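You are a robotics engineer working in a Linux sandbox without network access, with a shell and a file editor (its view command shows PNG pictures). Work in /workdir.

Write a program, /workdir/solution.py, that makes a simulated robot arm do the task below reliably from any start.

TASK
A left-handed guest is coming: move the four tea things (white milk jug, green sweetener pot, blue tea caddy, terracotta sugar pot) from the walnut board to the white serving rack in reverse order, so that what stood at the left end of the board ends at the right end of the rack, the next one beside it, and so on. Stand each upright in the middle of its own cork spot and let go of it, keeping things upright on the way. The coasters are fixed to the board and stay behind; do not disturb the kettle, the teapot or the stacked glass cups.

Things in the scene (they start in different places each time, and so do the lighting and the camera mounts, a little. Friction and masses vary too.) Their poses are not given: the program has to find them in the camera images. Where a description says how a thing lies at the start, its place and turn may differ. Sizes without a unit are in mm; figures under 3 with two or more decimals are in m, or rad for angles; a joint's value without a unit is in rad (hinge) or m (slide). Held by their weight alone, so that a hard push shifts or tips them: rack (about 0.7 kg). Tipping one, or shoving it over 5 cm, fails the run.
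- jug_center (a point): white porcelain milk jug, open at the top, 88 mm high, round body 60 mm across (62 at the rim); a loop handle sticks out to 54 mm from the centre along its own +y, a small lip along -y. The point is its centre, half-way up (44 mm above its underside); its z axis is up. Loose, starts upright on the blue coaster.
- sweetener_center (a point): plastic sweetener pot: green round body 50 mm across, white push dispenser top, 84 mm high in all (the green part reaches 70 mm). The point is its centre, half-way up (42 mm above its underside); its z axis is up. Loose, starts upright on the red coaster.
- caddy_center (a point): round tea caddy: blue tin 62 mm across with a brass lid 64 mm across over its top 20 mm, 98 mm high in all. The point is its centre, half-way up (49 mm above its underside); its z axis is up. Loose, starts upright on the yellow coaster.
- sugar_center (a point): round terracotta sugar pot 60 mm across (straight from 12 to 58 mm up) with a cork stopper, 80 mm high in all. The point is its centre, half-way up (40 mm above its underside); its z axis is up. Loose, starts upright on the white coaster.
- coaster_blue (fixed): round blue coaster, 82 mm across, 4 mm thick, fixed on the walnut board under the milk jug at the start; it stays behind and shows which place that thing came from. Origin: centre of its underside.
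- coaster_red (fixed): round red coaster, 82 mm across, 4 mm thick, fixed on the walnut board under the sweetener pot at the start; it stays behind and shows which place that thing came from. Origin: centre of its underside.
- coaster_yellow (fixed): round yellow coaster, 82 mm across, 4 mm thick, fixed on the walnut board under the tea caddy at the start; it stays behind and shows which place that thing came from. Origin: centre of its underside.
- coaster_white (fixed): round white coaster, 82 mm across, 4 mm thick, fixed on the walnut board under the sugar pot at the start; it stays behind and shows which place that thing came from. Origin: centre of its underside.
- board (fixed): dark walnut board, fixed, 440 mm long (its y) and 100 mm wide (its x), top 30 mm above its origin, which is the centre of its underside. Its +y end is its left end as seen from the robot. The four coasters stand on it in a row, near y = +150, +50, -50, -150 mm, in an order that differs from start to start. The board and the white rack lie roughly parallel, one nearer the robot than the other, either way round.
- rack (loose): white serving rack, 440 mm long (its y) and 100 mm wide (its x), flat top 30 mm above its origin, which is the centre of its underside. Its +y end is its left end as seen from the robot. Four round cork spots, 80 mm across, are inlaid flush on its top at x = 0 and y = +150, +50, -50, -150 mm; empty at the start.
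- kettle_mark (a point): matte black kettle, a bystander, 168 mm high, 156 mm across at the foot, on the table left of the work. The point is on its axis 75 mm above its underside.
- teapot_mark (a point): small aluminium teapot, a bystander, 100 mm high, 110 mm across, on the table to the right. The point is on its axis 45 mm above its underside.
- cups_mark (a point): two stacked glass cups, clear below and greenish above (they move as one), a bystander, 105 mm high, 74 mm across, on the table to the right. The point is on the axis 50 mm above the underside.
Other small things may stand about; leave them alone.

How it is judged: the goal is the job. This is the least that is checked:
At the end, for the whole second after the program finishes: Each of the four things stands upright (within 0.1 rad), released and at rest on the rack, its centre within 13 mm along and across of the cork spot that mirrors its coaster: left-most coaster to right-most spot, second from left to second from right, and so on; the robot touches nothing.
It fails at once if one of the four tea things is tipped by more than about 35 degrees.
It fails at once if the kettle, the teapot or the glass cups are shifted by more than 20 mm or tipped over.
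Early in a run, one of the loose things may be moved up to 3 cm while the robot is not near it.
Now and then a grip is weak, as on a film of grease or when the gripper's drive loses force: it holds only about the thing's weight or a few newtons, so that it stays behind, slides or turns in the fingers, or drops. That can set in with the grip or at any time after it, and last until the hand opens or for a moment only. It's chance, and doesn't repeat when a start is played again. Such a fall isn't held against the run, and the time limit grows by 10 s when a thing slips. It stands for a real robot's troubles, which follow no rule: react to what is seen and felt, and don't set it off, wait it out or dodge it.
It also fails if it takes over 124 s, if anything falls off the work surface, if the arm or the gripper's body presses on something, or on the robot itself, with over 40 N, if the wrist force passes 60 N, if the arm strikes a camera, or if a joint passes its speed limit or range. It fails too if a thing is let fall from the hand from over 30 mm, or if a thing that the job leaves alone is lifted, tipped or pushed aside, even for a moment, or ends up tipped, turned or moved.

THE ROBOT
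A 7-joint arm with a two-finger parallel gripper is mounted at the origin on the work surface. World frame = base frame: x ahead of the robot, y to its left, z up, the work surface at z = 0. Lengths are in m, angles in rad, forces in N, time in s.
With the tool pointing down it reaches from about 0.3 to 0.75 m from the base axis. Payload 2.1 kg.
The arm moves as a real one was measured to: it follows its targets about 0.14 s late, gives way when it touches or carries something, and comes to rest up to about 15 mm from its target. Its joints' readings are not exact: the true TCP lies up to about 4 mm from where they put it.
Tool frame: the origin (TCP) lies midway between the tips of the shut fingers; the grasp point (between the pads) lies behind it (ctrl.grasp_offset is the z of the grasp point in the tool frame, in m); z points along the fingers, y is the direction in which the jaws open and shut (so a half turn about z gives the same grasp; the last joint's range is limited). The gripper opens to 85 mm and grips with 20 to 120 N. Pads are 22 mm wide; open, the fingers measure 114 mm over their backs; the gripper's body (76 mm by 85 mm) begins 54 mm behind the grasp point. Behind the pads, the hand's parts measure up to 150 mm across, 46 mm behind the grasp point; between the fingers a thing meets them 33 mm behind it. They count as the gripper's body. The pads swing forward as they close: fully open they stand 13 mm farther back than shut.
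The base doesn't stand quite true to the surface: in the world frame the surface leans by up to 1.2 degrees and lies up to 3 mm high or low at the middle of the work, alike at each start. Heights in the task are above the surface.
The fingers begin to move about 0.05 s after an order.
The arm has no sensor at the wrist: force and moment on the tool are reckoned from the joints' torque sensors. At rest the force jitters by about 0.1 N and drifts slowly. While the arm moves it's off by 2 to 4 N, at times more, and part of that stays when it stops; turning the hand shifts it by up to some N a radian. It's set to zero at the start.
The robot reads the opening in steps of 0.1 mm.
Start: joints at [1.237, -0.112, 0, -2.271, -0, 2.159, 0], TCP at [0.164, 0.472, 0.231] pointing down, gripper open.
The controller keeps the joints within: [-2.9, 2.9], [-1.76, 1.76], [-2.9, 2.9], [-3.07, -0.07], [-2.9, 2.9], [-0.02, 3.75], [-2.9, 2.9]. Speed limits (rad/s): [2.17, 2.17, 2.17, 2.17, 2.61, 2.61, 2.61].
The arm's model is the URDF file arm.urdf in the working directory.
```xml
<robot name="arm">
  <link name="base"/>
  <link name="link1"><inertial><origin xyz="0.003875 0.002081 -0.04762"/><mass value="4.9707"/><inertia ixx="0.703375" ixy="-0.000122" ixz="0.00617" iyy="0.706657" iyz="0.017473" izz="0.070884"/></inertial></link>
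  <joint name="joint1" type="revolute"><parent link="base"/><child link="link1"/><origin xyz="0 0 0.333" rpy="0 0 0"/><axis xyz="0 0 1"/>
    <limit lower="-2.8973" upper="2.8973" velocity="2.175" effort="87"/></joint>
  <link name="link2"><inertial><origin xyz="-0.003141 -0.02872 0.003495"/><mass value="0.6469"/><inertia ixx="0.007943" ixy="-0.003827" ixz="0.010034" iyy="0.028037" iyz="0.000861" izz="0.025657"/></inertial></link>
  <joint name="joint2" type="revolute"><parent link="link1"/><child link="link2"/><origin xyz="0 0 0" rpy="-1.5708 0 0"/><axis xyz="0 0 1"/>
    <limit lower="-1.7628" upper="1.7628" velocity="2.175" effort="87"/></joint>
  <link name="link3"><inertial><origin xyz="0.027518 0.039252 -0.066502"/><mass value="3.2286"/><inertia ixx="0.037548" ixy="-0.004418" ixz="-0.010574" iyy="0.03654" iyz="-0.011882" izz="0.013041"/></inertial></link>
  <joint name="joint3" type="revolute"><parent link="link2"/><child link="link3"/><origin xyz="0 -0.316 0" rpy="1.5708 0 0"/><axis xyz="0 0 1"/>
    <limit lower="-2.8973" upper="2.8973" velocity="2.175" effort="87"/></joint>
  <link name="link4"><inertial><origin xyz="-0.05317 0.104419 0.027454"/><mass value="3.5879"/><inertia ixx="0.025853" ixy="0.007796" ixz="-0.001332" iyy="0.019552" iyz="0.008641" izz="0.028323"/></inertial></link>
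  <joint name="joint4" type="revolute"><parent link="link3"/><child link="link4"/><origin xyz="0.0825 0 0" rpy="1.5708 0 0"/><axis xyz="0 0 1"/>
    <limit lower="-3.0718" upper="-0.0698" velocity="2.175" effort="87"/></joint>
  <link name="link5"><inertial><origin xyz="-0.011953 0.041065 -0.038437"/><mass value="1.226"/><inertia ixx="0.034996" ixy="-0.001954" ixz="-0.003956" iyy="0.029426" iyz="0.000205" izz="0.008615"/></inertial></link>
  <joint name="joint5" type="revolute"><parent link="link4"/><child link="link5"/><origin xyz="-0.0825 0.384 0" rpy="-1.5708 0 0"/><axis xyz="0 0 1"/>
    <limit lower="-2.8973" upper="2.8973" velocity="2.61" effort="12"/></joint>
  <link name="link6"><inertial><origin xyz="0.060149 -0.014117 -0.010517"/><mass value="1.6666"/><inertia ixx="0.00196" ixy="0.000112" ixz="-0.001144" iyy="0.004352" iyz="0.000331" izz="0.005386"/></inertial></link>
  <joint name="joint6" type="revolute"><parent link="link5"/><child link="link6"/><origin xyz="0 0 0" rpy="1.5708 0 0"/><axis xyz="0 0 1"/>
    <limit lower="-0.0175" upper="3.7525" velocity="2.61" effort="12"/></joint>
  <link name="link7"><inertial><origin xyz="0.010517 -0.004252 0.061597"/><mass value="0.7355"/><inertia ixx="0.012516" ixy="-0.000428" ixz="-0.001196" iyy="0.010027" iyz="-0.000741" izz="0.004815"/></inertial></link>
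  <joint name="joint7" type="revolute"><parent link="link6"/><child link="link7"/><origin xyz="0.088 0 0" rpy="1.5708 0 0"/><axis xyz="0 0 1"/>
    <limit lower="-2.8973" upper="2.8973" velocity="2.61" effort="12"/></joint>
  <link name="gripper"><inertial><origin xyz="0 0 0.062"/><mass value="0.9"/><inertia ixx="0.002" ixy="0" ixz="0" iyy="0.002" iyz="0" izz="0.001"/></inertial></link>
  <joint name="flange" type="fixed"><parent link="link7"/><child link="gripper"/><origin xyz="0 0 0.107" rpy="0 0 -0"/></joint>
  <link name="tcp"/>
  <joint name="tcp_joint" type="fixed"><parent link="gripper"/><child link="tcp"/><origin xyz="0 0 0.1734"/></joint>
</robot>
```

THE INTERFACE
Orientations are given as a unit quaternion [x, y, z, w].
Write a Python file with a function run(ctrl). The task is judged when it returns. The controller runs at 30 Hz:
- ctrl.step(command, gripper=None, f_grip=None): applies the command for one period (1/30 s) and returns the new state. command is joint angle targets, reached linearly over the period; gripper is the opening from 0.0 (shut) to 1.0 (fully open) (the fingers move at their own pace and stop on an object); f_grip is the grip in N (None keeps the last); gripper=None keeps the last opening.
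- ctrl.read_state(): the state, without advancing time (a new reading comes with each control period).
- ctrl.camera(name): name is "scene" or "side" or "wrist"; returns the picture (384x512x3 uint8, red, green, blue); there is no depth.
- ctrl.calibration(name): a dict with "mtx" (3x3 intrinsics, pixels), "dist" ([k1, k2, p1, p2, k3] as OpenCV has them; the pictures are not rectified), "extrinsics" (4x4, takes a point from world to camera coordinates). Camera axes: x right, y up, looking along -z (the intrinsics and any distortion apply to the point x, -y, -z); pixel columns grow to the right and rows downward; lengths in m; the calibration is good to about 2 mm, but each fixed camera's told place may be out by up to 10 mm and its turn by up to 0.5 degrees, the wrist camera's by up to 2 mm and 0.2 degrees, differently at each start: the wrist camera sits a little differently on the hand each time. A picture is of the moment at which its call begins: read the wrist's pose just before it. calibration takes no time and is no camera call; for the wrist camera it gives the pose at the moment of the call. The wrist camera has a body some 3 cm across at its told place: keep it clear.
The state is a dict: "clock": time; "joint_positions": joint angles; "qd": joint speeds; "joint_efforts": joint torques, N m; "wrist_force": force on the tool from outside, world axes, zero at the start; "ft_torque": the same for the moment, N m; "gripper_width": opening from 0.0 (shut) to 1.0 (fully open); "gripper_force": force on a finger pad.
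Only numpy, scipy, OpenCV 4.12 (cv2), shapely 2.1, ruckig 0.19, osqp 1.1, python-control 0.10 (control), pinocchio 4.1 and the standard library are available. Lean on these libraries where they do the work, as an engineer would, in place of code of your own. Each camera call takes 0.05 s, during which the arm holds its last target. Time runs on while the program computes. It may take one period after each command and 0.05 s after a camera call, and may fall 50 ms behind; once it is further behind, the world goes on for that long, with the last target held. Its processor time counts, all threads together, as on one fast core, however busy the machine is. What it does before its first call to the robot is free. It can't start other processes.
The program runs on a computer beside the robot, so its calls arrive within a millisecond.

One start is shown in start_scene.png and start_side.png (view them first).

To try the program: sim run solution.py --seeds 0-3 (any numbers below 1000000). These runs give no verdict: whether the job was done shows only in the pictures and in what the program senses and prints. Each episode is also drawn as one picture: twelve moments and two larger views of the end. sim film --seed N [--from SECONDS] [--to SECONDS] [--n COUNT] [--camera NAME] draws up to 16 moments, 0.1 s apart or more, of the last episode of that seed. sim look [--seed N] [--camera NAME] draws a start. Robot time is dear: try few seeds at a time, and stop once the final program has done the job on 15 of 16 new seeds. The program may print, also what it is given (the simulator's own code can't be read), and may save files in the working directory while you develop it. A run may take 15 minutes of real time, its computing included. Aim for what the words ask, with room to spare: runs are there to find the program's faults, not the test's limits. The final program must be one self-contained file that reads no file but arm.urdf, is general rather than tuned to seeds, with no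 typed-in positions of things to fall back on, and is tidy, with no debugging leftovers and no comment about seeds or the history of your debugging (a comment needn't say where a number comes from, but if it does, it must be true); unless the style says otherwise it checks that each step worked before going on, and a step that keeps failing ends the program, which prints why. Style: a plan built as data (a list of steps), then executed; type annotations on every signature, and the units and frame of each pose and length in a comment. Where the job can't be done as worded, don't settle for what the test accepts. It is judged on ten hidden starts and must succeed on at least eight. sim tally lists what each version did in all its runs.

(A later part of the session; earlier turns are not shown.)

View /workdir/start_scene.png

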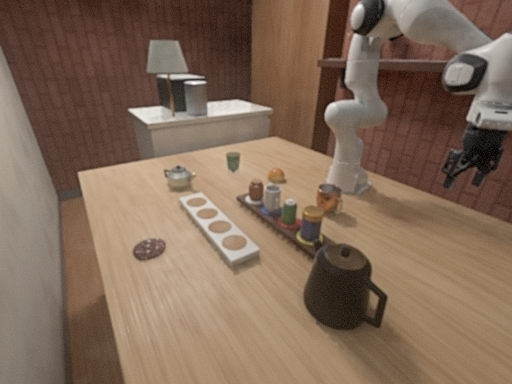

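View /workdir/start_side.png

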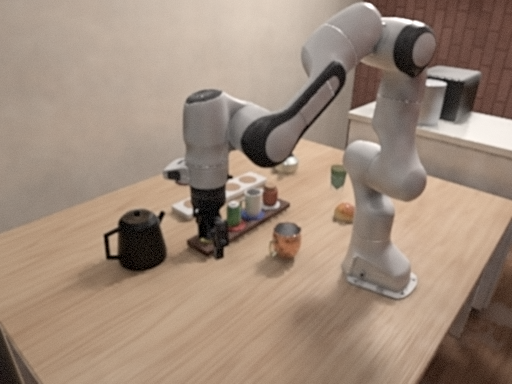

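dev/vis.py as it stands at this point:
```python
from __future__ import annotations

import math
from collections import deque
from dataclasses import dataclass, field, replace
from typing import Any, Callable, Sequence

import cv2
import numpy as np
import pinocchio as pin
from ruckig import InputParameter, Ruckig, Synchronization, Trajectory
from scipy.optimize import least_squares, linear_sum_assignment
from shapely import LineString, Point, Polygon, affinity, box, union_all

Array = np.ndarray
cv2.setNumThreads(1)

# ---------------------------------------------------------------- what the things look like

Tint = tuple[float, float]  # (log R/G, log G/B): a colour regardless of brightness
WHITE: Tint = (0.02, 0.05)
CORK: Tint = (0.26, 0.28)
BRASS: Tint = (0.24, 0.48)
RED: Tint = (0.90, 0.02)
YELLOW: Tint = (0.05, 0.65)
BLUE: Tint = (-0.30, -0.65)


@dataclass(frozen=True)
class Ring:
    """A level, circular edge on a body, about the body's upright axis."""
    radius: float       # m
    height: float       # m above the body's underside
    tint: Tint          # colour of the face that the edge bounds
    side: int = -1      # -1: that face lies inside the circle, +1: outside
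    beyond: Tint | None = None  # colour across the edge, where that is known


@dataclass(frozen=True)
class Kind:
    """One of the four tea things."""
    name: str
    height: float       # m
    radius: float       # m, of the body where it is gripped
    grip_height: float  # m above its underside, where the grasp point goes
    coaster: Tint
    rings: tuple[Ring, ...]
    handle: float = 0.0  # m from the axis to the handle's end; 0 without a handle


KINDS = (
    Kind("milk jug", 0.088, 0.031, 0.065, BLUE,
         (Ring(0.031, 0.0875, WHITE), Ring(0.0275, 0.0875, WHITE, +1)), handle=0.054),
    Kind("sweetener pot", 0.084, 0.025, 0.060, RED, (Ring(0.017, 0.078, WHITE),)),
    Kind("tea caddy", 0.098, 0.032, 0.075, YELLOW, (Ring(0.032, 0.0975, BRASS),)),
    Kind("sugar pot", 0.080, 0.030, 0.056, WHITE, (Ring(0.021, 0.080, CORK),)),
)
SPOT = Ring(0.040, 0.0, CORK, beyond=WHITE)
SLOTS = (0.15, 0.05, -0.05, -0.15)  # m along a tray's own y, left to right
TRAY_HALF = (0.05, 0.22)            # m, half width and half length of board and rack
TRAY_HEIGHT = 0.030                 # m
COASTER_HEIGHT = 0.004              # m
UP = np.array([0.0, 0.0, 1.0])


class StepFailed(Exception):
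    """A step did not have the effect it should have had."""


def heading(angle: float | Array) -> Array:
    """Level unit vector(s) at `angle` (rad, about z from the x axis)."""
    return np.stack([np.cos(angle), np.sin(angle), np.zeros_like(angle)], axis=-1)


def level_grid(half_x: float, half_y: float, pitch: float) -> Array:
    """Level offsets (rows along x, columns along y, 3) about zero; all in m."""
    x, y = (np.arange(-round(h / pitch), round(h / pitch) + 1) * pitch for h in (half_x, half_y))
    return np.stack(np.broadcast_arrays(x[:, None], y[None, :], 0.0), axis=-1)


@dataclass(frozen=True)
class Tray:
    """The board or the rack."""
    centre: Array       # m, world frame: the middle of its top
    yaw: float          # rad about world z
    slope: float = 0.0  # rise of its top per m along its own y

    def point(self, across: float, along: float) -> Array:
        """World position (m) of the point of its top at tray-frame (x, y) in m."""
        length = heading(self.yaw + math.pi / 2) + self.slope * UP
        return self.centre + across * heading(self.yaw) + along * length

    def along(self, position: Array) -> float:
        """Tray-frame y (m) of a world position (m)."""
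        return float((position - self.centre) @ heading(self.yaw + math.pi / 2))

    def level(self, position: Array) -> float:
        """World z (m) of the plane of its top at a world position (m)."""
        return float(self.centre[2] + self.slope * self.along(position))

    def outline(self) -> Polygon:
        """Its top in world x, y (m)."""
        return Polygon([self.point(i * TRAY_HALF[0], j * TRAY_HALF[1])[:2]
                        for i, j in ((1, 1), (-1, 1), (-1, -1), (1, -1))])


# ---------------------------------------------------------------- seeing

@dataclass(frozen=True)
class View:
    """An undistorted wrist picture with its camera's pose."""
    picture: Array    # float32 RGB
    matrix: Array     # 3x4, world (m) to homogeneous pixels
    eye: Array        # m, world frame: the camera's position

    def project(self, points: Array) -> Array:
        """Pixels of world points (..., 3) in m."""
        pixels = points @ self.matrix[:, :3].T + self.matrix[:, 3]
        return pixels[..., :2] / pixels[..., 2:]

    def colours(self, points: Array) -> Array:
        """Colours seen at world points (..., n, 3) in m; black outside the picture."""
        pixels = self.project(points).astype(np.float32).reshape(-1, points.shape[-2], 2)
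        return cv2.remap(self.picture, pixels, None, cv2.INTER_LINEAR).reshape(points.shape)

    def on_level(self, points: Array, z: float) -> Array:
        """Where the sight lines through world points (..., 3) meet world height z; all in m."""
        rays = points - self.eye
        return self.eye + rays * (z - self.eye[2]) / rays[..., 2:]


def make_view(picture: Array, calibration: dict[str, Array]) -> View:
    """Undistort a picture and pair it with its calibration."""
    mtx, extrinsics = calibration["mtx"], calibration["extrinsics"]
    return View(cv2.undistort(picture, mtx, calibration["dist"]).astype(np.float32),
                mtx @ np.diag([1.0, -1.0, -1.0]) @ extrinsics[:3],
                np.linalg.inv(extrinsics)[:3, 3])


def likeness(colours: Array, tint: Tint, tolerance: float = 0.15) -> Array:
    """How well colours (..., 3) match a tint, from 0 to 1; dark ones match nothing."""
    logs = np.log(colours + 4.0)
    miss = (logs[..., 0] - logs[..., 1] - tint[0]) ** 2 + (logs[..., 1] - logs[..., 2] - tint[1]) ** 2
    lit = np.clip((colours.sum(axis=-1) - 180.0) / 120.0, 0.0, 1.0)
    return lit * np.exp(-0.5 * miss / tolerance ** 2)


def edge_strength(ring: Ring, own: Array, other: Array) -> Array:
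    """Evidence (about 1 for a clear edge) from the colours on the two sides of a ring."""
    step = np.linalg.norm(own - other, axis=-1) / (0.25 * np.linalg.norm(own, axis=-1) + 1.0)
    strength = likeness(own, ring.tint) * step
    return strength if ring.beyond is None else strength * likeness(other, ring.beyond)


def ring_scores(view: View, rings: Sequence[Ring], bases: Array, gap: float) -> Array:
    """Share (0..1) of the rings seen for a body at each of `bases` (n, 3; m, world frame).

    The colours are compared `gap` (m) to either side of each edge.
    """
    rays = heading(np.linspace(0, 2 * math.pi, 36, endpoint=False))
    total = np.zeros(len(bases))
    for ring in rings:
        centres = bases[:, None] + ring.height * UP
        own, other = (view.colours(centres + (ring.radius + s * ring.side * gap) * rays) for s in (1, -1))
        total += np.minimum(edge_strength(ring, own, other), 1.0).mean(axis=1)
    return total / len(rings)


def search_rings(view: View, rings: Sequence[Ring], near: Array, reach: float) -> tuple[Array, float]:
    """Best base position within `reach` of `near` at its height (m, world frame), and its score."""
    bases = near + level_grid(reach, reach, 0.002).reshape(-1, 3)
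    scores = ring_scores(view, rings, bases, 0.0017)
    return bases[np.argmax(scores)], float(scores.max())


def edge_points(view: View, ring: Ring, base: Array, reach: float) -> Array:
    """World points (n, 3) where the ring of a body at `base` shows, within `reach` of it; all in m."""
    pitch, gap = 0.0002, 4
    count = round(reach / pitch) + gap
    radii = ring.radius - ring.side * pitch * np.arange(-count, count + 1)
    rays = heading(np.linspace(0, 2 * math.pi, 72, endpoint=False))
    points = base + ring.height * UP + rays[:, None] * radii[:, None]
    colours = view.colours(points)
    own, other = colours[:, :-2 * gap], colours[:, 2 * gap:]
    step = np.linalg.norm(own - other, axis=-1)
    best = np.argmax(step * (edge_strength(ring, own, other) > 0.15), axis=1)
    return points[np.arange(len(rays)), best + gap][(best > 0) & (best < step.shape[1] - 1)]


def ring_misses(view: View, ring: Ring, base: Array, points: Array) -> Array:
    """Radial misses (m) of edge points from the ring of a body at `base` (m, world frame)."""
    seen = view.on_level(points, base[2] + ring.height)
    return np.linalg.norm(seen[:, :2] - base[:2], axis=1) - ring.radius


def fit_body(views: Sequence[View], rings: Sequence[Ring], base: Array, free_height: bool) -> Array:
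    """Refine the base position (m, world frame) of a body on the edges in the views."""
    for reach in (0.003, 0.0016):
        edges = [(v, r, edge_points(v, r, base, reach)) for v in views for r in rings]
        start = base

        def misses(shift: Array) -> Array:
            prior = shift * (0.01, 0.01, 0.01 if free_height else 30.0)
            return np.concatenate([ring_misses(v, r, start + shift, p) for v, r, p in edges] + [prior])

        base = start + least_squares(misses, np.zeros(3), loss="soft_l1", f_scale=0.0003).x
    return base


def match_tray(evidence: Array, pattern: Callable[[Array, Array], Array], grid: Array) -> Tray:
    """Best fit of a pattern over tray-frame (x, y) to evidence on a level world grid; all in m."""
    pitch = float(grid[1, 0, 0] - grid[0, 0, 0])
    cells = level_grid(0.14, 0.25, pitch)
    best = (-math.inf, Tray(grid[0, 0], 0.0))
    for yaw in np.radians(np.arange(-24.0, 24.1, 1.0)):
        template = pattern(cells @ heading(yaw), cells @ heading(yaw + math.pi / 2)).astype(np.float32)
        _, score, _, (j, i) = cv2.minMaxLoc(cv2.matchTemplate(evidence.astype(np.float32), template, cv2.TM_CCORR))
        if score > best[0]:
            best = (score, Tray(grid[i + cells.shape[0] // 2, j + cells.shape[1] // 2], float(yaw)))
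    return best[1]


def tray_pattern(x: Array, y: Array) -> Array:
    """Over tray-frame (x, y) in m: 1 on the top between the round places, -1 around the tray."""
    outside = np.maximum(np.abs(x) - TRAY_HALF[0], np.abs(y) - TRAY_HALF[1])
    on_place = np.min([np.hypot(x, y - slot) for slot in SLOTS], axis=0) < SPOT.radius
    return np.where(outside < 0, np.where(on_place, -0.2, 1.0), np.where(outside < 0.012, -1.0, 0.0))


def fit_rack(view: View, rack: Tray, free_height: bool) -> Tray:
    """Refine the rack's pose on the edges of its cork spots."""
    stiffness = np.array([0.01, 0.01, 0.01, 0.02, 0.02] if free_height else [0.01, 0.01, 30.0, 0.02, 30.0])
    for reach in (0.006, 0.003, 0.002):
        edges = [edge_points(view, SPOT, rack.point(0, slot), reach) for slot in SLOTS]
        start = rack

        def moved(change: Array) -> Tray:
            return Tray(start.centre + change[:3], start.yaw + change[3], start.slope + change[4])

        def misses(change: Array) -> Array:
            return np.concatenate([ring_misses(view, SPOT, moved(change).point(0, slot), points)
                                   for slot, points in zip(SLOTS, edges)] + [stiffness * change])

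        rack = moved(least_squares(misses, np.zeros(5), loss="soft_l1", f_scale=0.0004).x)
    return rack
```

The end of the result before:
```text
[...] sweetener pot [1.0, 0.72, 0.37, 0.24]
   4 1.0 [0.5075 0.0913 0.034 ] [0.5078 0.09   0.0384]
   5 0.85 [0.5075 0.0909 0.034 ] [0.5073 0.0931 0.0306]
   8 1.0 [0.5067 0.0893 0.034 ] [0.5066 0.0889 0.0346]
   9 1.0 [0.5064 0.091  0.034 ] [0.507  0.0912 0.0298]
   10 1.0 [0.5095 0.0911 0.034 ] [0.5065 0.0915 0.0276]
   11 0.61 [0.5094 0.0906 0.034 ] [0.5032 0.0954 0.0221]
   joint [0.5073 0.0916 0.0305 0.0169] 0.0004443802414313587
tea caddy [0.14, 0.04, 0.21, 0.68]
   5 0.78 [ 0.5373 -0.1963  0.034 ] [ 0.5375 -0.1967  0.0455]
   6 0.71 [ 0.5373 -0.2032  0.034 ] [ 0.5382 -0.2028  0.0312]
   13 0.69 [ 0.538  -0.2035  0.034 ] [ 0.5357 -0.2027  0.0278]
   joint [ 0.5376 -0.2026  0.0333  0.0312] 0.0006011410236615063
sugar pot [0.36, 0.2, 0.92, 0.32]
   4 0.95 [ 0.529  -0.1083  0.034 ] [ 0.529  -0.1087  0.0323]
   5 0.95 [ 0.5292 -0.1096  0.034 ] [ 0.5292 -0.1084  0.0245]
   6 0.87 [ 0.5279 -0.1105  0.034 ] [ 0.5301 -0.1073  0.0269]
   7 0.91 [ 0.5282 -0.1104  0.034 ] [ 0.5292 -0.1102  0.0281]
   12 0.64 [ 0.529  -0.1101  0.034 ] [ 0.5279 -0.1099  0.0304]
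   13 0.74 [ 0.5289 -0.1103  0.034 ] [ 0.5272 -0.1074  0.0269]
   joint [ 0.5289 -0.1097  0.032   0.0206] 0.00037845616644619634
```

```bash
cd /workdir; python3 - <<'E'
s=open('dev/vis.py').read()
head='''"""Move the four tea things from the walnut board to the serving rack, in reverse order.

Everything is measured with the wrist camera, by fitting circles of known size (the tops of the
things, the cork spots) to its pictures. Each thing is gripped from above, carried low around the
others while the camera watches it for slipping, and set down by touch.

Units are m, rad, s and N. World frame: the robot's base, x ahead, y left, z up.
Hand frame: origin at the TCP, x as the tool's, z up out of the hand; the jaws move along its y.
A thing's "base" is the centre of its underside.
"""
'''
s=head+s
s=s.replace("Ring(0.031, 0.0875, WHITE)","Ring(0.0306, 0.0875, WHITE)").replace("Ring(0.032, 0.0975, BRASS)","Ring(0.0314, 0.098, BRASS)").replace("Ring(0.021, 0.080","Ring(0.0206, 0.080")
s=s.replace('''        return self.eye + rays * (z - self.eye[2]) / rays[..., 2:]
''','''        return self.eye + rays * (z - self.eye[2]) / rays[..., 2:]

    def in_frame(self, frame: pin.SE3) -> View:
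        """The same view taking points in another frame, given by its world pose (m)."""
        return View(self.picture, self.matrix @ frame.homogeneous, frame.actInv(self.eye))
''')
s+='''

def track_rack(view: View, rack: Tray, free_height: bool) -> Tray:
    """Find the rack again, allowing for its having been shifted."""
    shifts = level_grid(0.042, 0.042, 0.003).reshape(-1, 3)
    scores = sum(ring_scores(view, [SPOT], rack.point(0, slot) + shifts, 0.003) for slot in SLOTS)
    if scores.max() < 0.12:
        raise StepFailed("no cork spot is to be seen")
    return fit_rack(view, replace(rack, centre=rack.centre + shifts[np.argmax(scores)]), free_height)


def find_trays(view: View, middle: Array) -> tuple[Tray, Tray]:
    """The board and the rack, from a view of the area around `middle` (m, world frame)."""
    grid = level_grid(0.36, 0.42, 0.004) + (middle[0], middle[1], TRAY_HEIGHT)
    colours = view.colours(grid)
    rack = fit_rack(view, match_tray(likeness(colours, WHITE, 0.1), tray_pattern, grid), True)
    if ring_scores(view, [SPOT], np.array([rack.point(0, slot) for slot in SLOTS]), 0.003).mean() < 0.3:
        raise StepFailed("the rack is not to be seen")
    grid[..., 2] = rack.centre[2]
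    grey = view.colours(grid).mean(axis=-1)
    table = np.median(grey[grey > 40])
    board = match_tray((grey > 0.25 * table) & (grey < 0.68 * table), tray_pattern, grid)
    return replace(board, slope=rack.slope), rack


def find_order(view: View, board: Tray) -> list[Kind]:
    """Which thing belongs to each coaster, left to right, by the coasters' colours and the tops."""
    rim = 0.036 * heading(np.linspace(0, 2 * math.pi, 36, endpoint=False))
    evidence = np.zeros((len(SLOTS), len(KINDS)))
    for i, slot in enumerate(SLOTS):
        coaster = board.point(0, slot) + COASTER_HEIGHT * UP
        for j, kind in enumerate(KINDS):
            evidence[i, j] = (likeness(view.colours(coaster + rim), kind.coaster, 0.2).mean()
                              + search_rings(view, kind.rings, coaster, 0.036)[1])
    slots, kinds = linear_sum_assignment(evidence, maximize=True)
    if np.median(evidence[slots, kinds]) < 0.7:
        raise StepFailed("the tea things are not to be seen on the board")
    return [KINDS[j] for j in kinds]


def find_handle(view: View, base: Array) -> float:
    """Direction (rad about world z) of the handle of the jug at `base` (m, world frame)."""
    angles = np.radians(np.arange(0.0, 360.0, 2.0))

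    def bar(angle: Array, radii: Array, height: float, flank: float) -> Array:
        line = base + height * UP + heading(angle)[:, None] * radii[:, None]
        aside = flank * heading(angle + math.pi / 2)[:, None]
        own = view.colours(line)
        steps = [np.linalg.norm(own - view.colours(line + s * aside), axis=-1) for s in (1, -1)]
        return (likeness(own, WHITE) * np.minimum(np.minimum(*steps) / 80.0, 1.0)).mean(axis=1)

    handle = bar(angles, np.linspace(0.036, 0.051, 8), 0.070, 0.008)
    lip = bar(angles + math.pi, np.linspace(0.033, 0.038, 4), 0.086, 0.011)
    scores = handle + 0.5 * lip
    return float(angles[np.argmax(sum(np.roll(scores, i) for i in range(-2, 3)))])


# ---------------------------------------------------------------- moving

PERIOD = 1 / 30       # s
LAG = 0.15            # s by which the arm follows its targets
FULL_OPENING = 0.085  # m
GRIP_FORCE = 50.0     # N
BUMP_FORCE = 15.0     # N: a change of wrist force this large stops any move


@dataclass(frozen=True)
class Pace:
    """Limits of a move, along each world axis."""
    speed: float         # m/s
    acceleration: float  # m/s^2


TRAVEL = Pace(0.35, 0.8)
APPROACH = Pace(0.12, 0.4)
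CARRY = Pace(0.11, 0.35)
TOUCH = Pace(0.025, 0.3)


class Arm:
    """Straight moves of the TCP with the tool pointing down, the gripper and the wrist camera."""

    def __init__(self, ctrl: Any) -> None:
        self.ctrl = ctrl
        self.model = pin.buildModelFromUrdf("arm.urdf")
        self.data = self.model.createData()
        self.tcp = self.model.getFrameId("tcp")
        self.state = ctrl.read_state()
        self.opening = FULL_OPENING  # m, as ordered
        self.trim = np.zeros(7)      # rad, added to the targets to overcome friction and sag
        self.sent: deque[tuple[float, Array]] = deque(maxlen=12)  # (s, rad): recent joint targets
        self.joints = np.zeros(7)    # rad, the latest of them
        self.target = np.zeros(4)    # world x, y, z (m) of the TCP and the hand's yaw (rad)
        self.halt()

    def hand_at(self, joints: Array) -> pin.SE3:
        """World pose (m) of the hand frame at joint angles in rad."""
        pin.framesForwardKinematics(self.model, self.data, joints)
        tool = self.data.oMf[self.tcp]
        return pin.SE3(tool.rotation @ np.diag([1.0, -1.0, -1.0]), tool.translation.copy())

    def hand(self) -> pin.SE3:
        """World pose (m) of the hand frame as measured."""
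        return self.hand_at(np.asarray(self.state["joint_positions"]))

    def width(self) -> float:
        """Measured opening in m."""
        return FULL_OPENING * float(self.state["gripper_width"])

    def force(self) -> Array:
        """Force on the tool in N, world axes."""
        return np.asarray(self.state["wrist_force"])

    def solve(self, pose: Array) -> Array:
        """Joint angles (rad) near the last target for a pose: world x, y, z in m, yaw in rad."""
        joints, free = self.joints.copy(), [0, 1, 3, 4, 5, 6]
        rotation = pin.exp3(pose[3] * UP)
        for _ in range(10):
            hand = self.hand_at(joints)
            error = np.r_[pose[:3] - hand.translation, pin.log3(rotation @ hand.rotation.T)]
            if np.abs(error).max() < 1e-5:
                break
            jacobian = pin.computeFrameJacobian(self.model, self.data, joints, self.tcp,
                                                pin.LOCAL_WORLD_ALIGNED)[:, free]
            joints[free] += np.linalg.solve(jacobian.T @ jacobian + 1e-4 * np.eye(6), jacobian.T @ error)
            joints[3] = min(joints[3], -0.55)  # short of the stretched elbow
        return np.clip(joints, self.model.lowerPositionLimit + 0.1, self.model.upperPositionLimit - 0.1)

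    def tick(self, correct: bool = True) -> None:
        """Send the target for one period; with `correct`, integrate the tracking error."""
        self.joints = self.solve(self.target)
        self.state = self.ctrl.step(self.joints + self.trim, self.opening / FULL_OPENING, GRIP_FORCE)
        self.sent.append((self.state["clock"], self.joints))
        if correct:
            times, targets = zip(*self.sent)
            due = [np.interp(self.state["clock"] - LAG, times, column) for column in np.transpose(targets)]
            self.trim = np.clip(self.trim + 4.0 * PERIOD * (due - self.state["joint_positions"]), -0.06, 0.06)

    def halt(self) -> None:
        """Make the place where the hand now is the target."""
        hand = self.hand()
        self.target = np.r_[hand.translation, math.atan2(hand.rotation[1, 0], hand.rotation[0, 0])]
        self.joints = np.array(self.state["joint_positions"])
        self.joints[2] = 0.0
        self.sent.clear()

    def wait(self, seconds: float) -> None:
        """Hold the target as it is."""
        for _ in range(round(seconds / PERIOD)):
            self.tick(correct=False)

    def move(self, position: Array, yaw: float, pace: Pace, tolerance: float = 0.001,
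             until: Callable[[], bool] = lambda: False) -> bool:
        """Move the TCP to a world position (m) and yaw (rad), to within `tolerance` (m) if it can.

        Halts and returns True as soon as `until` does.
        """
        request, path = InputParameter(4), Trajectory(4)
        request.current_position, request.target_position = list(self.target), [*position, yaw]
        request.max_velocity = [pace.speed] * 3 + [3.5 * pace.speed]
        request.max_acceleration = [pace.acceleration] * 3 + [3.5 * pace.acceleration]
        request.max_jerk = [8.0 * a for a in request.max_acceleration]
        request.synchronization = Synchronization.Phase
        Ruckig(4).calculate(request, path)
        self.state = self.ctrl.read_state()
        start, resting_force, elapsed = self.state["clock"], self.force(), 0.0
        while True:
            elapsed = min(self.ctrl.read_state()["clock"] - start, elapsed + 2 * PERIOD) + PERIOD
            self.target = np.array(path.at_time(min(elapsed, path.duration))[0])
            self.tick()
            if until():
                self.halt()
                return True
            if np.linalg.norm(self.force() - resting_force) > BUMP_FORCE:
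                self.halt()
                raise StepFailed("the hand bumped into something")
            miss = np.linalg.norm(self.hand().translation - position)
            if elapsed > path.duration and miss < tolerance:
                return False
            if elapsed > path.duration + 0.9:
                if miss > tolerance + 0.004:
                    raise StepFailed(f"the hand stopped {miss * 1000:.0f} mm from its target")
                return False

    def set_jaws(self, opening: float) -> None:
        """Ease the jaws to an opening in m and wait until they stand still."""
        for self.opening in np.linspace(min(self.width(), FULL_OPENING), opening, 12):
            self.tick(correct=False)
        for _ in range(15):
            before = self.width()
            self.wait(0.1)
            if abs(self.width() - before) < 0.0003:
                return

    def look(self) -> View:
        """Take a wrist picture."""
        self.state = self.ctrl.read_state()
        calibration = self.ctrl.calibration("wrist")
        return make_view(self.ctrl.camera("wrist"), calibration)

    def look_at_rest(self) -> View:
        """Take a wrist picture once the arm has stopped."""
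        for _ in range(15):
            if np.abs(self.state["qd"]).max() < 0.025:
                break
            self.tick(correct=False)
        return self.look()

    def camera_offset(self) -> Array:
        """Position (m, hand frame) of the wrist camera."""
        self.state = self.ctrl.read_state()
        return self.hand().actInv(np.linalg.inv(self.ctrl.calibration("wrist")["extrinsics"])[:3, 3])


# ---------------------------------------------------------------- keeping clear

# Parts of the open hand: half sizes along hand x and y, and underside above the grasp point; in m.
HAND_PARTS = ((0.014, 0.057, -0.019), (0.020, 0.075, 0.025), (0.038, 0.043, 0.054))
ROOM = 0.020  # m of clearance beyond which more is not sought


@dataclass
class Thing:
    """A tea thing as last seen."""
    kind: Kind
    spot: float          # m along the rack's own y: where it has to go
    base: Array          # m, world frame
    handle: float | None = None  # rad about world z, if it has one and that has been seen

    def outline(self) -> Polygon:
        """What it covers in world x, y (m)."""
        body = Point(self.base[:2]).buffer(self.kind.radius)
        if self.handle is None:
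            return body
        lip, end = (self.base + r * heading(self.handle) for r in (-0.036, self.kind.handle - 0.005))
        return body.union(LineString([lip[:2], end[:2]]).buffer(0.006))


def clearance(thing: Thing, yaw: float, route: Sequence[Array], others: Sequence[Thing]) -> float:
    """Least gap (m; negative if they overlap) between the others and a thing held at a hand yaw (rad).

    `route` lists the corners (m, world frame) of the way that its base takes.
    """
    outline = affinity.translate(thing.outline(), -thing.base[0], -thing.base[1])
    parts = [(outline, 0.0)] + [(affinity.rotate(box(-x, -y, x, y), yaw, use_radians=True), thing.kind.grip_height + z)
                                for x, y, z in HAND_PARTS]
    lowest, least = min(corner[2] for corner in route), math.inf
    for part, height in parts:
        stops = [affinity.translate(part, *corner[:2]) for corner in route]
        swept = union_all(stops + [a.union(b).convex_hull for a, b in zip(stops, stops[1:])])
        for other in others:
            if other.base[2] + other.kind.height + 0.005 > lowest + height:
                shape = other.outline()
                least = min(least, swept.distance(shape) - math.sqrt(swept.intersection(shape).area))
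    return least


def turned(thing: Thing, angle: float) -> Thing:
    """The thing after a turn about its axis by `angle` (rad)."""
    return thing if thing.handle is None else replace(thing, handle=thing.handle + angle)


# ---------------------------------------------------------------- the job

SURVEY = np.array([0.63, 0.0, 0.40])  # m, world frame: TCP from which the camera sees the reachable table
HOVER = 0.135          # m, TCP above the trays when the empty hand passes over the things
CARRY_HEIGHT = 0.016   # m, a carried base above the coasters
SEEN = 0.42            # share of its rings that must show for a thing to count as found
SLIP = 0.004           # m that a thing may seem to move in the fingers
TOUCH_FORCE = 5.0      # N
PLACE_TOLERANCE = 0.007  # m from the middle of the spot
TRIES = 5              # failures allowed for one thing
TURNS = np.radians(np.arange(-70.0, 71.0, 10.0))  # rad, hand yaws tried about "jaws across the tray"


@dataclass
class Hold:
    """How a thing sits in the hand."""
    thing: Thing
    offset: Array        # m, hand frame: its base when it was gripped
    yaw: float           # rad about world z: the hand's when it was gripped
    width: float         # m, the opening then
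    score: float         # share of its rings visible then
    sunk: float = 0.0    # m it has since slid down
    watched: float = 0.0  # s, clock at the last look at it


class Job:
    """The steps of the job, and what is known of the scene."""

    def __init__(self, ctrl: Any) -> None:
        self.arm = Arm(ctrl)
        self.grasp_offset = -float(ctrl.grasp_offset)  # m, grasp point above the TCP
        self.board = self.rack = Tray(np.zeros(3), 0.0)  # replaced by the survey
        self.things: list[Thing] = []  # by coaster, left to right
        self.hold: Hold | None = None

    # ---- steps

    def survey(self, _: int) -> None:
        """Find the board, the rack and the order of the things."""
        self.rise(SURVEY[2] - 0.08, TRAVEL, 0.05)
        self.arm.move(SURVEY, 0.0, TRAVEL, 0.004)
        view = self.arm.look_at_rest()
        self.board, self.rack = find_trays(view, SURVEY)
        self.things = [Thing(kind, -slot, self.board.point(0, slot) + COASTER_HEIGHT * UP)
                       for kind, slot in zip(find_order(view, self.board), SLOTS)]

    def overview(self, index: int) -> None:
        """From above, bring the places of the rack and of all four things up to date."""
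        middle = (self.board.centre + self.rack.centre) / 2
        self.arm.move(np.array([min(middle[0] + 0.05, 0.66), middle[1], SURVEY[2]]), 0.0, TRAVEL, 0.004)
        view = self.arm.look_at_rest()
        self.rack = track_rack(view, self.rack, True)
        for thing in self.things:
            base, score = search_rings(view, thing.kind.rings, thing.base, 0.040)
            if score < SEEN and thing is self.things[index]:
                base, score = self.search_standing(view, thing, 0.100)
            if score >= SEEN:
                thing.base = fit_body([view], thing.kind.rings, base, False)

    def sight(self, index: int) -> None:
        """Measure a thing from two places, ending with the open hand over it."""
        thing, across = self.things[index], self.board.yaw + math.pi / 2
        self.hover(thing.base - pin.exp3(across * UP) @ self.arm.camera_offset(), across)
        first = self.arm.look_at_rest()
        base, score = self.search_standing(first, thing, 0.044)
        if score < SEEN:
            raise StepFailed("it is not standing where it was last seen")
        thing.base = fit_body([first], thing.kind.rings, base, False)
        if thing.kind.handle:
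            thing.handle = find_handle(first, thing.base)
        self.hover(thing.base, self.grasp_yaw(thing, across))
        second = self.arm.look_at_rest()
        base, score = search_rings(second, thing.kind.rings, thing.base, 0.012)
        if score < SEEN:
            raise StepFailed("it was not seen a second time")
        later = fit_body([second], thing.kind.rings, base, False)
        if np.linalg.norm(later - thing.base) > 0.005:
            raise StepFailed("two views of it disagree")
        thing.base = fit_body([first, second], thing.kind.rings, (thing.base + later) / 2, True)

    def grasp(self, index: int) -> None:
        """Lower the hand around a thing, grip it, and note how it sits."""
        thing, arm = self.things[index], self.arm
        yaw = arm.target[3]
        arm.move(thing.base + (thing.kind.grip_height - self.grasp_offset) * UP, yaw, APPROACH)
        arm.set_jaws(2 * thing.kind.radius - 0.012)
        arm.opening = 0.0
        arm.wait(0.2)
        if abs(arm.width() - 2 * thing.kind.radius) > 0.005:
            raise StepFailed(f"the jaws closed to {arm.width() * 1000:.0f} mm")
        view = arm.look().in_frame(arm.hand())
        offset, _ = search_rings(view, thing.kind.rings, arm.hand().actInv(thing.base), 0.004)
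        offset = fit_body([view], thing.kind.rings, offset, False)
        score = float(ring_scores(view, thing.kind.rings, offset[None], 0.0008)[0])
        if score < 0.1:
            raise StepFailed("it is not to be seen between the fingers")
        self.hold = Hold(thing, offset, yaw, arm.width(), score)

    def lift(self, index: int) -> None:
        """Raise the thing just clear of the coasters."""
        self.carry_to(self.at_carry_height(self.things[index].base), self.arm.target[3], CARRY, 0.003)

    def carry(self, index: int) -> None:
        """Take the thing to above its spot."""
        thing = self.things[index]
        goal = self.at_carry_height(self.rack.point(0, thing.spot))
        for corner, yaw in self.route(thing, goal):
            self.carry_to(corner, yaw, CARRY, 0.005)

    def align(self, index: int) -> None:
        """Centre the thing over its spot, as both now appear in one picture."""
        thing = self.things[index]
        for _ in range(3):
            self.rack = track_rack(self.arm.look_at_rest(), self.rack, False)
            goal = self.at_carry_height(self.rack.point(0, thing.spot))
            shift = np.linalg.norm((goal - self.held_base())[:2])
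            self.carry_to(goal, self.arm.target[3], CARRY, 0.0015)
            if shift < 0.008:
                return
        raise StepFailed("the spot does not stay put in the picture")

    def set_down(self, index: int) -> None:
        """Lower the thing until the rack is felt."""
        if not self.lower(self.rack.level(self.held_base())):
            raise StepFailed("the rack was not felt under it")

    def release(self, index: int) -> None:
        """Let go and rise clear."""
        self.let_go()

    def confirm(self, index: int) -> None:
        """See that the thing stands in the middle of its spot."""
        thing = self.things[index]
        view = self.arm.look_at_rest()
        self.rack = track_rack(view, self.rack, False)
        self.check_placed(view, thing, PLACE_TOLERANCE)

    def check_all(self, index: int) -> None:
        """See from above that a thing placed earlier is still on its spot."""
        self.check_placed(self.arm.look_at_rest(), self.things[index], PLACE_TOLERANCE + 0.003)

    def recover(self) -> None:
        """After a failed step: stand down whatever is in the hand, open it and rise clear."""
        if self.hold is not None and self.gripping():
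            base = self.held_base()
            place = self.flat_place(base, self.hold.thing)
            if np.linalg.norm(place[:2] - base[:2]) > 0.002:
                lifted = self.at_carry_height(place) + min(self.hold.sunk, 0.03) * UP
                self.arm.move(np.r_[self.arm.target[:2], lifted[2] - self.hold.offset[2]], self.arm.target[3], CARRY, 0.005)
                self.arm.move(self.tcp_for(lifted, self.arm.target[3]), self.arm.target[3], CARRY, 0.003)
            self.lower(place[2])
        self.let_go()

    # ---- their parts

    def others(self, thing: Thing) -> list[Thing]:
        """The three other things."""
        return [other for other in self.things if other is not thing]

    def rise(self, z: float, pace: Pace, tolerance: float) -> None:
        """Move the TCP straight up to world height z (m), unless it is higher."""
        x, y, now, yaw = self.arm.target
        if now < z:
            self.arm.move(np.array([x, y, z]), yaw, pace, tolerance)

    def hover(self, position: Array, yaw: float) -> None:
        """Move the TCP to hover height over a world position (m), with a hand yaw in rad."""
        self.arm.move(np.r_[position[:2], self.rack.level(position) + HOVER], yaw, TRAVEL, 0.003)

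    def support(self, position: Array) -> float:
        """World z (m) of what a thing would stand on at a world position (m)."""
        point = Point(position[:2])
        if self.board.outline().contains(point):
            return self.board.level(position) + COASTER_HEIGHT
        return self.rack.level(position) - (0.0 if self.rack.outline().contains(point) else TRAY_HEIGHT)

    def search_standing(self, view: View, thing: Thing, reach: float) -> tuple[Array, float]:
        """Best base (m, world frame) and score within `reach` (m), on a tray or on the table."""
        top = self.rack.level(thing.base)
        found = [search_rings(view, thing.kind.rings, np.r_[thing.base[:2], z], reach)
                 for z in (top + COASTER_HEIGHT / 2, top - TRAY_HEIGHT)]
        return max(found, key=lambda f: f[1] * (1.0 if abs(self.support(f[0]) - f[0][2]) < 0.015 else 0.6))

    def grasp_yaw(self, thing: Thing, across: float) -> float:
        """The hand yaw (rad) near `across` that best avoids the neighbours and the jug's handle."""
        def merit(yaw: float) -> float:
            askew = 0.0 if thing.handle is None else abs(math.asin(math.sin(yaw - thing.handle)))
            room = min(clearance(thing, yaw, [thing.base], self.others(thing)), ROOM)
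            return room - 0.004 * abs(yaw - across) - 0.008 * askew - max(askew - 0.5, 0.0)

        return max(across + TURNS, key=merit)

    def at_carry_height(self, position: Array) -> Array:
        """A world position (m) moved to the height at which a base is carried."""
        return np.r_[position[:2], self.rack.level(position) + COASTER_HEIGHT + CARRY_HEIGHT]

    def route(self, thing: Thing, goal: Array) -> list[tuple[Array, float]]:
        """Corners (base in m, world frame; hand yaw in rad) of a clear way to `goal`.

        The way stays low and, as far as it can, over the trays, where a dropped thing lands
        upright; only if no such way is clear does it pass over the other things.
        """
        start, others, yaw = self.at_carry_height(self.held_base()), self.others(thing), self.arm.target[3]
        across = self.rack.yaw + math.pi / 2
        end_yaw = max(across + TURNS, key=lambda y: (
            min(clearance(turned(thing, y - yaw), y, [goal - CARRY_HEIGHT * UP], others), ROOM)
            - 0.003 * abs(y - across) - 0.003 * abs(y - yaw)))
        trays = self.board.outline().union(self.rack.outline()).buffer(-0.025)
        vias = [tray.point(x, tray.along(end) + y) for tray, end in ((self.rack, start), (self.board, goal))
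                for x in (-0.015, 0.0, 0.015) for y in (-0.03, 0.0, 0.03)]
        routes = [[(goal, end_yaw)]] + [[(self.at_carry_height(via), via_yaw), (goal, end_yaw)]
                                        for via in vias for via_yaw in {yaw, end_yaw}]

        def room(corners: list[tuple[Array, float]]) -> float:
            stops = [(start, yaw)] + corners
            return min(clearance(turned(thing, y - yaw), y, [a, b], others)
                       for (a, a_yaw), (b, b_yaw) in zip(stops, stops[1:]) for y in {a_yaw, b_yaw})

        def cost(corners: list[tuple[Array, float]]) -> float:
            line = LineString([start[:2]] + [corner[:2] for corner, _ in corners])
            return line.difference(trays).length + 0.2 * line.length + 0.01 * len(corners)

        needed = min(ROOM, room([(start, yaw)]) - 0.003, room_at_goal := clearance(
            turned(thing, end_yaw - yaw), end_yaw, [goal], others) - 0.003)
        for corners in sorted(routes, key=cost):
            if room(corners) >= max(needed, 0.002):
                return corners
        over = max(kind.height for kind in KINDS) * UP
        return [(start + over, yaw), (goal + over, end_yaw), (goal, end_yaw)]

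    def held_base(self) -> Array:
        """Where the held thing's base is (m, world frame) if it has not slid."""
        return self.arm.hand().act(self.hold.offset)

    def tcp_for(self, base: Array, yaw: float) -> Array:
        """The TCP that puts the held thing's base at `base` (both m, world frame) at a hand yaw (rad)."""
        return base - pin.exp3(yaw * UP) @ self.hold.offset

    def gripping(self) -> bool:
        """Whether the jaws still stand as far apart as when they gripped."""
        return abs(self.arm.width() - self.hold.width) < 0.003

    def slipped(self) -> bool:
        """Whether the held thing has moved in the fingers; looks about eight times a second."""
        hold = self.hold
        if not self.gripping():
            return True
        if self.arm.state["clock"] < hold.watched + 0.11:
            return False
        view = self.arm.look().in_frame(self.arm.hand())
        hold.watched = self.arm.state["clock"]
        drops = np.arange(-0.015, 0.040, 0.001)
        scores = ring_scores(view, hold.thing.kind.rings, hold.offset - drops[:, None] * UP, 0.0008)
        hold.sunk = float(drops[np.argmax(scores)])
        return scores[np.abs(drops) < SLIP].max() < max(0.75 * scores.max(), 0.4 * hold.score)

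    def carry_to(self, base: Array, yaw: float, pace: Pace, tolerance: float) -> None:
        """Move the held thing's base to `base` (m, world frame) and the hand to `yaw` (rad), watching it."""
        if self.arm.move(self.tcp_for(base, yaw), yaw, pace, tolerance, self.slipped):
            raise StepFailed(f"it slid {self.hold.sunk * 1000:.0f} mm in the fingers" if self.gripping()
                             else "it dropped from the fingers")

    def flat_place(self, base: Array, thing: Thing) -> Array:
        """The nearest point to `base` (both m, world frame) where a thing stands firmly on a tray."""
        places = []
        for tray in (self.board, self.rack):
            across = float((base - tray.centre) @ heading(tray.yaw))
            places.append(tray.point(np.clip(across, -0.03, 0.03), np.clip(tray.along(base), -0.19, 0.19)))
        place = min(places, key=lambda p: np.linalg.norm((p - base)[:2]))
        return np.r_[place[:2], self.support(place)]

    def lower(self, z: float) -> bool:
        """Lower the held thing onto a surface at world height z (m); returns whether it was felt."""
        arm = self.arm
        x, y, _, yaw = arm.target
        forces = [arm.force()[2]]

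        def touched() -> bool:
            forces.append(arm.force()[2])
            return np.mean(forces[-2:]) - np.median(forces) > TOUCH_FORCE

        return arm.move(np.array([x, y, z - 0.007 - self.hold.offset[2]]), yaw, TOUCH, 0.002, touched)

    def let_go(self) -> None:
        """Open the hand, note where the thing was left, and rise to hover height."""
        if self.hold is not None:
            thing, base = self.hold.thing, self.held_base()
            thing.base = np.r_[base[:2], self.support(base)]
            thing.handle = turned(thing, self.arm.target[3] - self.hold.yaw).handle
            self.hold = None
        self.arm.set_jaws(FULL_OPENING)
        if self.arm.width() < FULL_OPENING - 0.004:
            raise StepFailed("the jaws did not open")
        if self.things:
            self.rise(self.rack.level(self.arm.target[:3]) + HOVER, APPROACH, 0.004)

    def check_placed(self, view: View, thing: Thing, tolerance: float) -> None:
        """Fail unless the view shows the thing standing within `tolerance` (m) of its spot."""
        spot = self.rack.point(0, thing.spot)
        base, score = search_rings(view, thing.kind.rings, spot, 0.030)
        if score < SEEN:
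            raise StepFailed("it is not to be seen standing on its spot")
        thing.base = fit_body([view], thing.kind.rings, base, False)
        miss = np.linalg.norm(thing.base - spot)
        if miss > tolerance:
            raise StepFailed(f"it stands {miss * 1000:.0f} mm from the middle of its spot")
        print(f"{thing.kind.name}: {miss * 1000:.1f} mm from the middle of its spot")


# ---------------------------------------------------------------- the plan

@dataclass(frozen=True)
class Step:
    """One entry of the plan."""
    action: Callable[[Job, int], None]
    coaster: int = 0  # whose thing it concerns, counted from the left


TRANSFER = (Job.overview, Job.sight, Job.grasp, Job.lift, Job.carry,
            Job.align, Job.set_down, Job.release, Job.confirm)


def transfer(coaster: int) -> list[Step]:
    """The steps that move one thing to its spot."""
    return [Step(action, coaster) for action in TRANSFER]


def make_plan() -> list[Step]:
    """The whole job. Going from the right keeps a low way along the trays open for each thing."""
    plan = [Step(Job.survey)]
    for coaster in reversed(range(len(SLOTS))):
        plan += transfer(coaster)
    return plan + [Step(Job.overview)] + [Step(Job.check_all, coaster) for coaster in range(len(SLOTS))]


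def replan(failed: Step, rest: list[Step]) -> list[Step]:
    """The steps to go on with after `failed`, given those that were still to come."""
    if failed.action in (Job.survey, Job.overview):
        return [failed] + rest
    if failed.action is Job.check_all:
        return transfer(failed.coaster) + [Step(Job.overview)] + rest
    again = transfer(failed.coaster)
    later = rest[len(TRANSFER) - 1 - TRANSFER.index(failed.action):]
    return (again if failed.action is Job.sight else again[1:]) + later


def run(ctrl: Any) -> None:
    """Execute the plan, taking up a thing afresh whenever one of its steps fails."""
    job, plan = Job(ctrl), make_plan()
    failures = [0] * len(SLOTS)
    while plan:
        step = plan.pop(0)
        try:
            step.action(job, step.coaster)
        except StepFailed as failure:
            subject = job.things[step.coaster].kind.name if job.things else "scene"
            print(f"{job.arm.state['clock']:.1f} s, {subject}: {step.action.__name__} failed: {failure}")
            failures[step.coaster] += 1
            try:
                job.recover()
            except StepFailed as trouble:
                print(f"Stopping: could not get clear afterwards: {trouble}")
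                return
            if failures[step.coaster] >= TRIES:
                print(f"Stopping: {subject} failed {TRIES} times")
                return
            plan = replan(step, plan)
    print("All four things stand on the rack in reverse order.")
'''
open('solution.py','w').write(s)
E
cat > dev/tail.py <<'E'


# ======== development recorder
import pickle, os, time, zlib
_run = run
class Rec:
    def __init__(s,c): s.c=c; s.grasp_offset=c.grasp_offset; s.log=[]; s.shots=[]; s.tag=''
    def read_state(s): return s.c.read_state()
    def calibration(s,n): return s.c.calibration(n)
    def camera(s,n):
        st=s.c.read_state(); cal=s.c.calibration(n); im=s.c.camera(n); s.shots.append(dict(t=st['clock'],q=st['joint_positions'],cal=cal,img=im,tag=s.tag,job=s.snap())); return im
    def step(s,q,g=None,f=None):
        st=s.c.step(q,g,f); s.log.append((np.array(q),g,st,s.tag,s.job.arm.target.copy() if s.job else None)); return st
    def snap(s):
        j=s.job; h=j.hold
        return dict(things=[(t.kind.name,t.base.copy(),t.handle) for t in j.things],rack=vars(j.rack),board=vars(j.board),hold=None if h is None else (h.thing.kind.name,h.offset,h.score,h.sunk))
def run(ctrl):
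    global TRANSFER
    np.set_printoptions(precision=4,suppress=True)
    r=Rec(ctrl); r.job=None; ev=[]
    def wrap(name):
        f=getattr(Job,name)
        def g(self,*a):
            r.job=self; r.tag=name+str(a[0] if a else ''); t=self.arm.state['clock']
            try: return f(self,*a)
            finally:
                ev.append((r.tag,t,self.arm.state['clock'],r.snap()))
                if VERBOSE: print(f'  {r.tag} {t:.1f}-{self.arm.state["clock"]:.1f}', self.things[a[0]].base if a and self.things else '', self.rack.centre)
        g.__name__=name; setattr(Job,name,g)
    names=[a.__name__ for a in TRANSFER]
    for n in names+['survey','check_all','recover']: wrap(n)
    TRANSFER=tuple(getattr(Job,n) for n in names)
    try: _run(r)
    finally:
        key='%04x'%(zlib.crc32(ctrl.calibration('scene')['extrinsics'].tobytes())&0xffff)
        print('key',key,'end',r.log[-1][2]['clock'])
        for s in r.shots: s['img']=np.array(s['img'])
        pickle.dump((r.log,r.shots,ev),open(f'data/r_{key}.pkl','wb'))
E
cat > dev/go.sh <<'E'
#!/bin/bash
cd /workdir; (cat solution.py dev/tail.py; echo "VERBOSE=${2:-0}") > dev/rec.py; sim run dev/rec.py --seeds $1
E
chmod +x dev/go.sh; dev/go.sh 1 1
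```

```text
seed 1: stopped at 92.02 s: the program stopped with an error, or used up its computing time (92.02 s, 0.34 s of it while the program computed)
  peaks (forces smoothed over 0.04 s; joint_speed as a share of its limit): {'wrist_N': 8.56, 'joint_speed': 0.64}
  printed:
    Traceback (most recent call last):
      File "/workdir/dev/rec.py", line 927, in run
        pickle.dump((r.log,r.shots,ev),open(f'data/r_{key}.pkl','wb'))
        ~~~~~~~~~~~^^^^^^^^^^^^^^^^^^^^^^^^^^^^^^^^^^^^^^^^^^^^^^^^^^^
    OSError: [Errno 27] File too large
      survey0 0.0-3.8 [0.5195 0.0896 0.0327] [ 0.7115 -0.0121  0.0296]
      overview3 3.8-5.6 [ 0.5373 -0.2054  0.0345] [ 0.7346 -0.0219  0.0307]
      sight3 5.6-10.0 [ 0.5379 -0.2023  0.0324] [ 0.7346 -0.0219  0.0307]
      grasp3 10.0-12.7 [ 0.5379 -0.2023  0.0324] [ 0.7346 -0.0219  0.0307]
      lift3 12.7-13.6 [ 0.5379 -0.2023  0.0324] [ 0.7346 -0.0219  0.0307]
      carry3 13.6-18.9 [ 0.5379 -0.2023  0.0324] [ 0.7346 -0.0219  0.0307]
      align3 18.9-19.9 [ 0.5379 -0.2023  0.0324] [ 0.7359 -0.0201  0.0307]
      set_down3 19.9-21.2 [ 0.5379 -0.2023  0.0324] [ 0.7359 -0.0201  0.0307]
      release3 21.2-22.9 [0.7405 0.1307 0.0293] [ 0.7359 -0.0201  0.0307]
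    tea caddy: 6.8 mm from the middle of its spot
      confirm3 22.9-22.9 [0.7408 0.136  0.0293] [ 0.7356 -0.02    0.0307]
      overview2 22.9-25.1 [ 0.5291 -0.1125  0.0339] [ 0.7345 -0.0219  0.031 ]
      sight2 25.1-29.3 [ 0.5292 -0.1102  0.0319] [ 0.7345 -0.0219  0.031 ]
      grasp2 29.3-32.2 [ 0.5292 -0.1102  0.0319] [ 0.7345 -0.0219  0.031 ]
      lift2 32.2-33.1 [ 0.5292 -0.1102  0.0319] [ 0.7345 -0.0219  0.031 ]
      carry2 33.1-36.8 [ 0.5292 -0.1102  0.0319] [ 0.7345 -0.0219  0.031 ]
      align2 36.8-37.5 [ 0.5292 -0.1102  0.0319] [ 0.7359 -0.0202  0.031 ]
      set_down2 37.5-38.9 [ 0.5292 -0.1102  0.0319] [ 0.7359 -0.0202  0.031 ]
      release2 38.9-40.8 [0.7381 0.0298 0.0305] [ 0.7359 -0.0202  0.031 ]
    sugar pot: 1.9 mm from the middle of its spot
      confirm2 40.8-40.8 [0.7381 0.0302 0.0305] [ 0.7356 -0.0197  0.031 ]
      overview1 40.8-43.0 [ 0.5224 -0.011   0.0333] [ 0.7346 -0.022   0.0309]
      sight1 43.0-46.6 [ 0.5227 -0.0084  0.0319] [ 0.7346 -0.022   0.0309]
      grasp1 46.6-49.1 [ 0.5227 -0.0084  0.0319] [ 0.7346 -0.022   0.0309]
      lift1 49.1-50.0 [ 0.5227 -0.0084  0.0319] [ 0.7346 -0.022   0.0309]
      carry1 50.0-53.3 [ 0.5227 -0.0084  0.0319] [ 0.7346 -0.022   0.0309]
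      align1 53.3-54.9 [ 0.5227 -0.0084  0.0319] [ 0.7351 -0.0194  0.0309]
    54.9 s, milk jug: align failed: the hand stopped 6 mm from its target
      recover 54.9-58.0  [ 0.7351 -0.0194  0.0309]
      sight1 58.0-61.2 [ 0.7319 -0.0704  0.0315] [ 0.7351 -0.0194  0.0309]
      grasp1 61.2-63.4 [ 0.7319 -0.0704  0.0315] [ 0.7351 -0.0194  0.0309]
      lift1 63.4-65.0 [ 0.7319 -0.0704  0.0315] [ 0.7351 -0.0194  0.0309]
      carry1 65.0-66.6 [ 0.7319 -0.0704  0.0315] [ 0.7351 -0.0194  0.0309]
      align1 66.6-68.0 [ 0.7319 -0.0704  0.0315] [ 0.7359 -0.0199  0.0309]
      set_down1 68.0-69.2 [ 0.7319 -0.0704  0.0315] [ 0.7359 -0.0199  0.0309]
      release1 69.2-70.9 [ 0.7355 -0.0696  0.0311] [ 0.7359 -0.0199  0.0309]
    milk jug: 0.5 mm from the middle of its spot
      confirm1 70.9-70.9 [ 0.7344 -0.0693  0.0311] [ 0.7354 -0.0195  0.0309]
      overview0 70.9-73.1 [0.5071 0.0888 0.0327] [ 0.7346 -0.0219  0.0312]
      sight0 73.1-76.6 [0.5074 0.0913 0.03  ] [ 0.7346 -0.0219  0.0312]
      grasp0 76.6-78.6 [0.5074 0.0913 0.03  ] [ 0.7346 -0.0219  0.0312]
      lift0 78.6-79.7 [0.5074 0.0913 0.03  ] [ 0.7346 -0.0219  0.0312]
      carry0 79.7-85.5 [0.5074 0.0913 0.03  ] [ 0.7346 -0.0219  0.0312]
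      align0 85.5-86.4 [0.5074 0.0913 0.03  ] [ 0.7357 -0.0196  0.0312]
      set_down0 86.4-87.7 [0.5074 0.0913 0.03  ] [ 0.7357 -0.0196  0.0312]
      release0 87.7-89.6 [ 0.7319 -0.1687  0.0326] [ 0.7357 -0.0196  0.0312]
    sweetener pot: 2.0 mm from the middle of its spot
      confirm0 89.6-89.6 [ 0.7317 -0.1687  0.0326] [ 0.7355 -0.019   0.0312]
      overview0 89.6-91.7 [ 0.7296 -0.17    0.0326] [ 0.7346 -0.0219  0.031 ]
    sweetener pot: 3.3 mm from the middle of its spot
      check_all0 91.7-91.8 [ 0.7304 -0.1702  0.0315] [ 0.7346 -0.0219  0.031 ]
    milk jug: 2.3 mm from the middle of its spot
      check_all1 91.8-91.9 [ 0.7364 -0.0725  0.0312] [ 0.7346 -0.0219  0.031 ]
    sugar pot: 0.7 mm from the middle of its spot
      check_all2 91.9-91.9 [0.7352 0.0274 0.0308] [ 0.7346 -0.0219  0.031 ]
    tea caddy: 5.7 mm from the middle of its spot
      check_all3 91.9-92.0 [0.7384 0.1332 0.0305] [ 0.7346 -0.0219  0.031 ]
    All four things stand on the rack in reverse order.
    key 5b13 end 91.725
seed 1 drawn, picture: /workdir/pics/film_4_1.png
1 run
```

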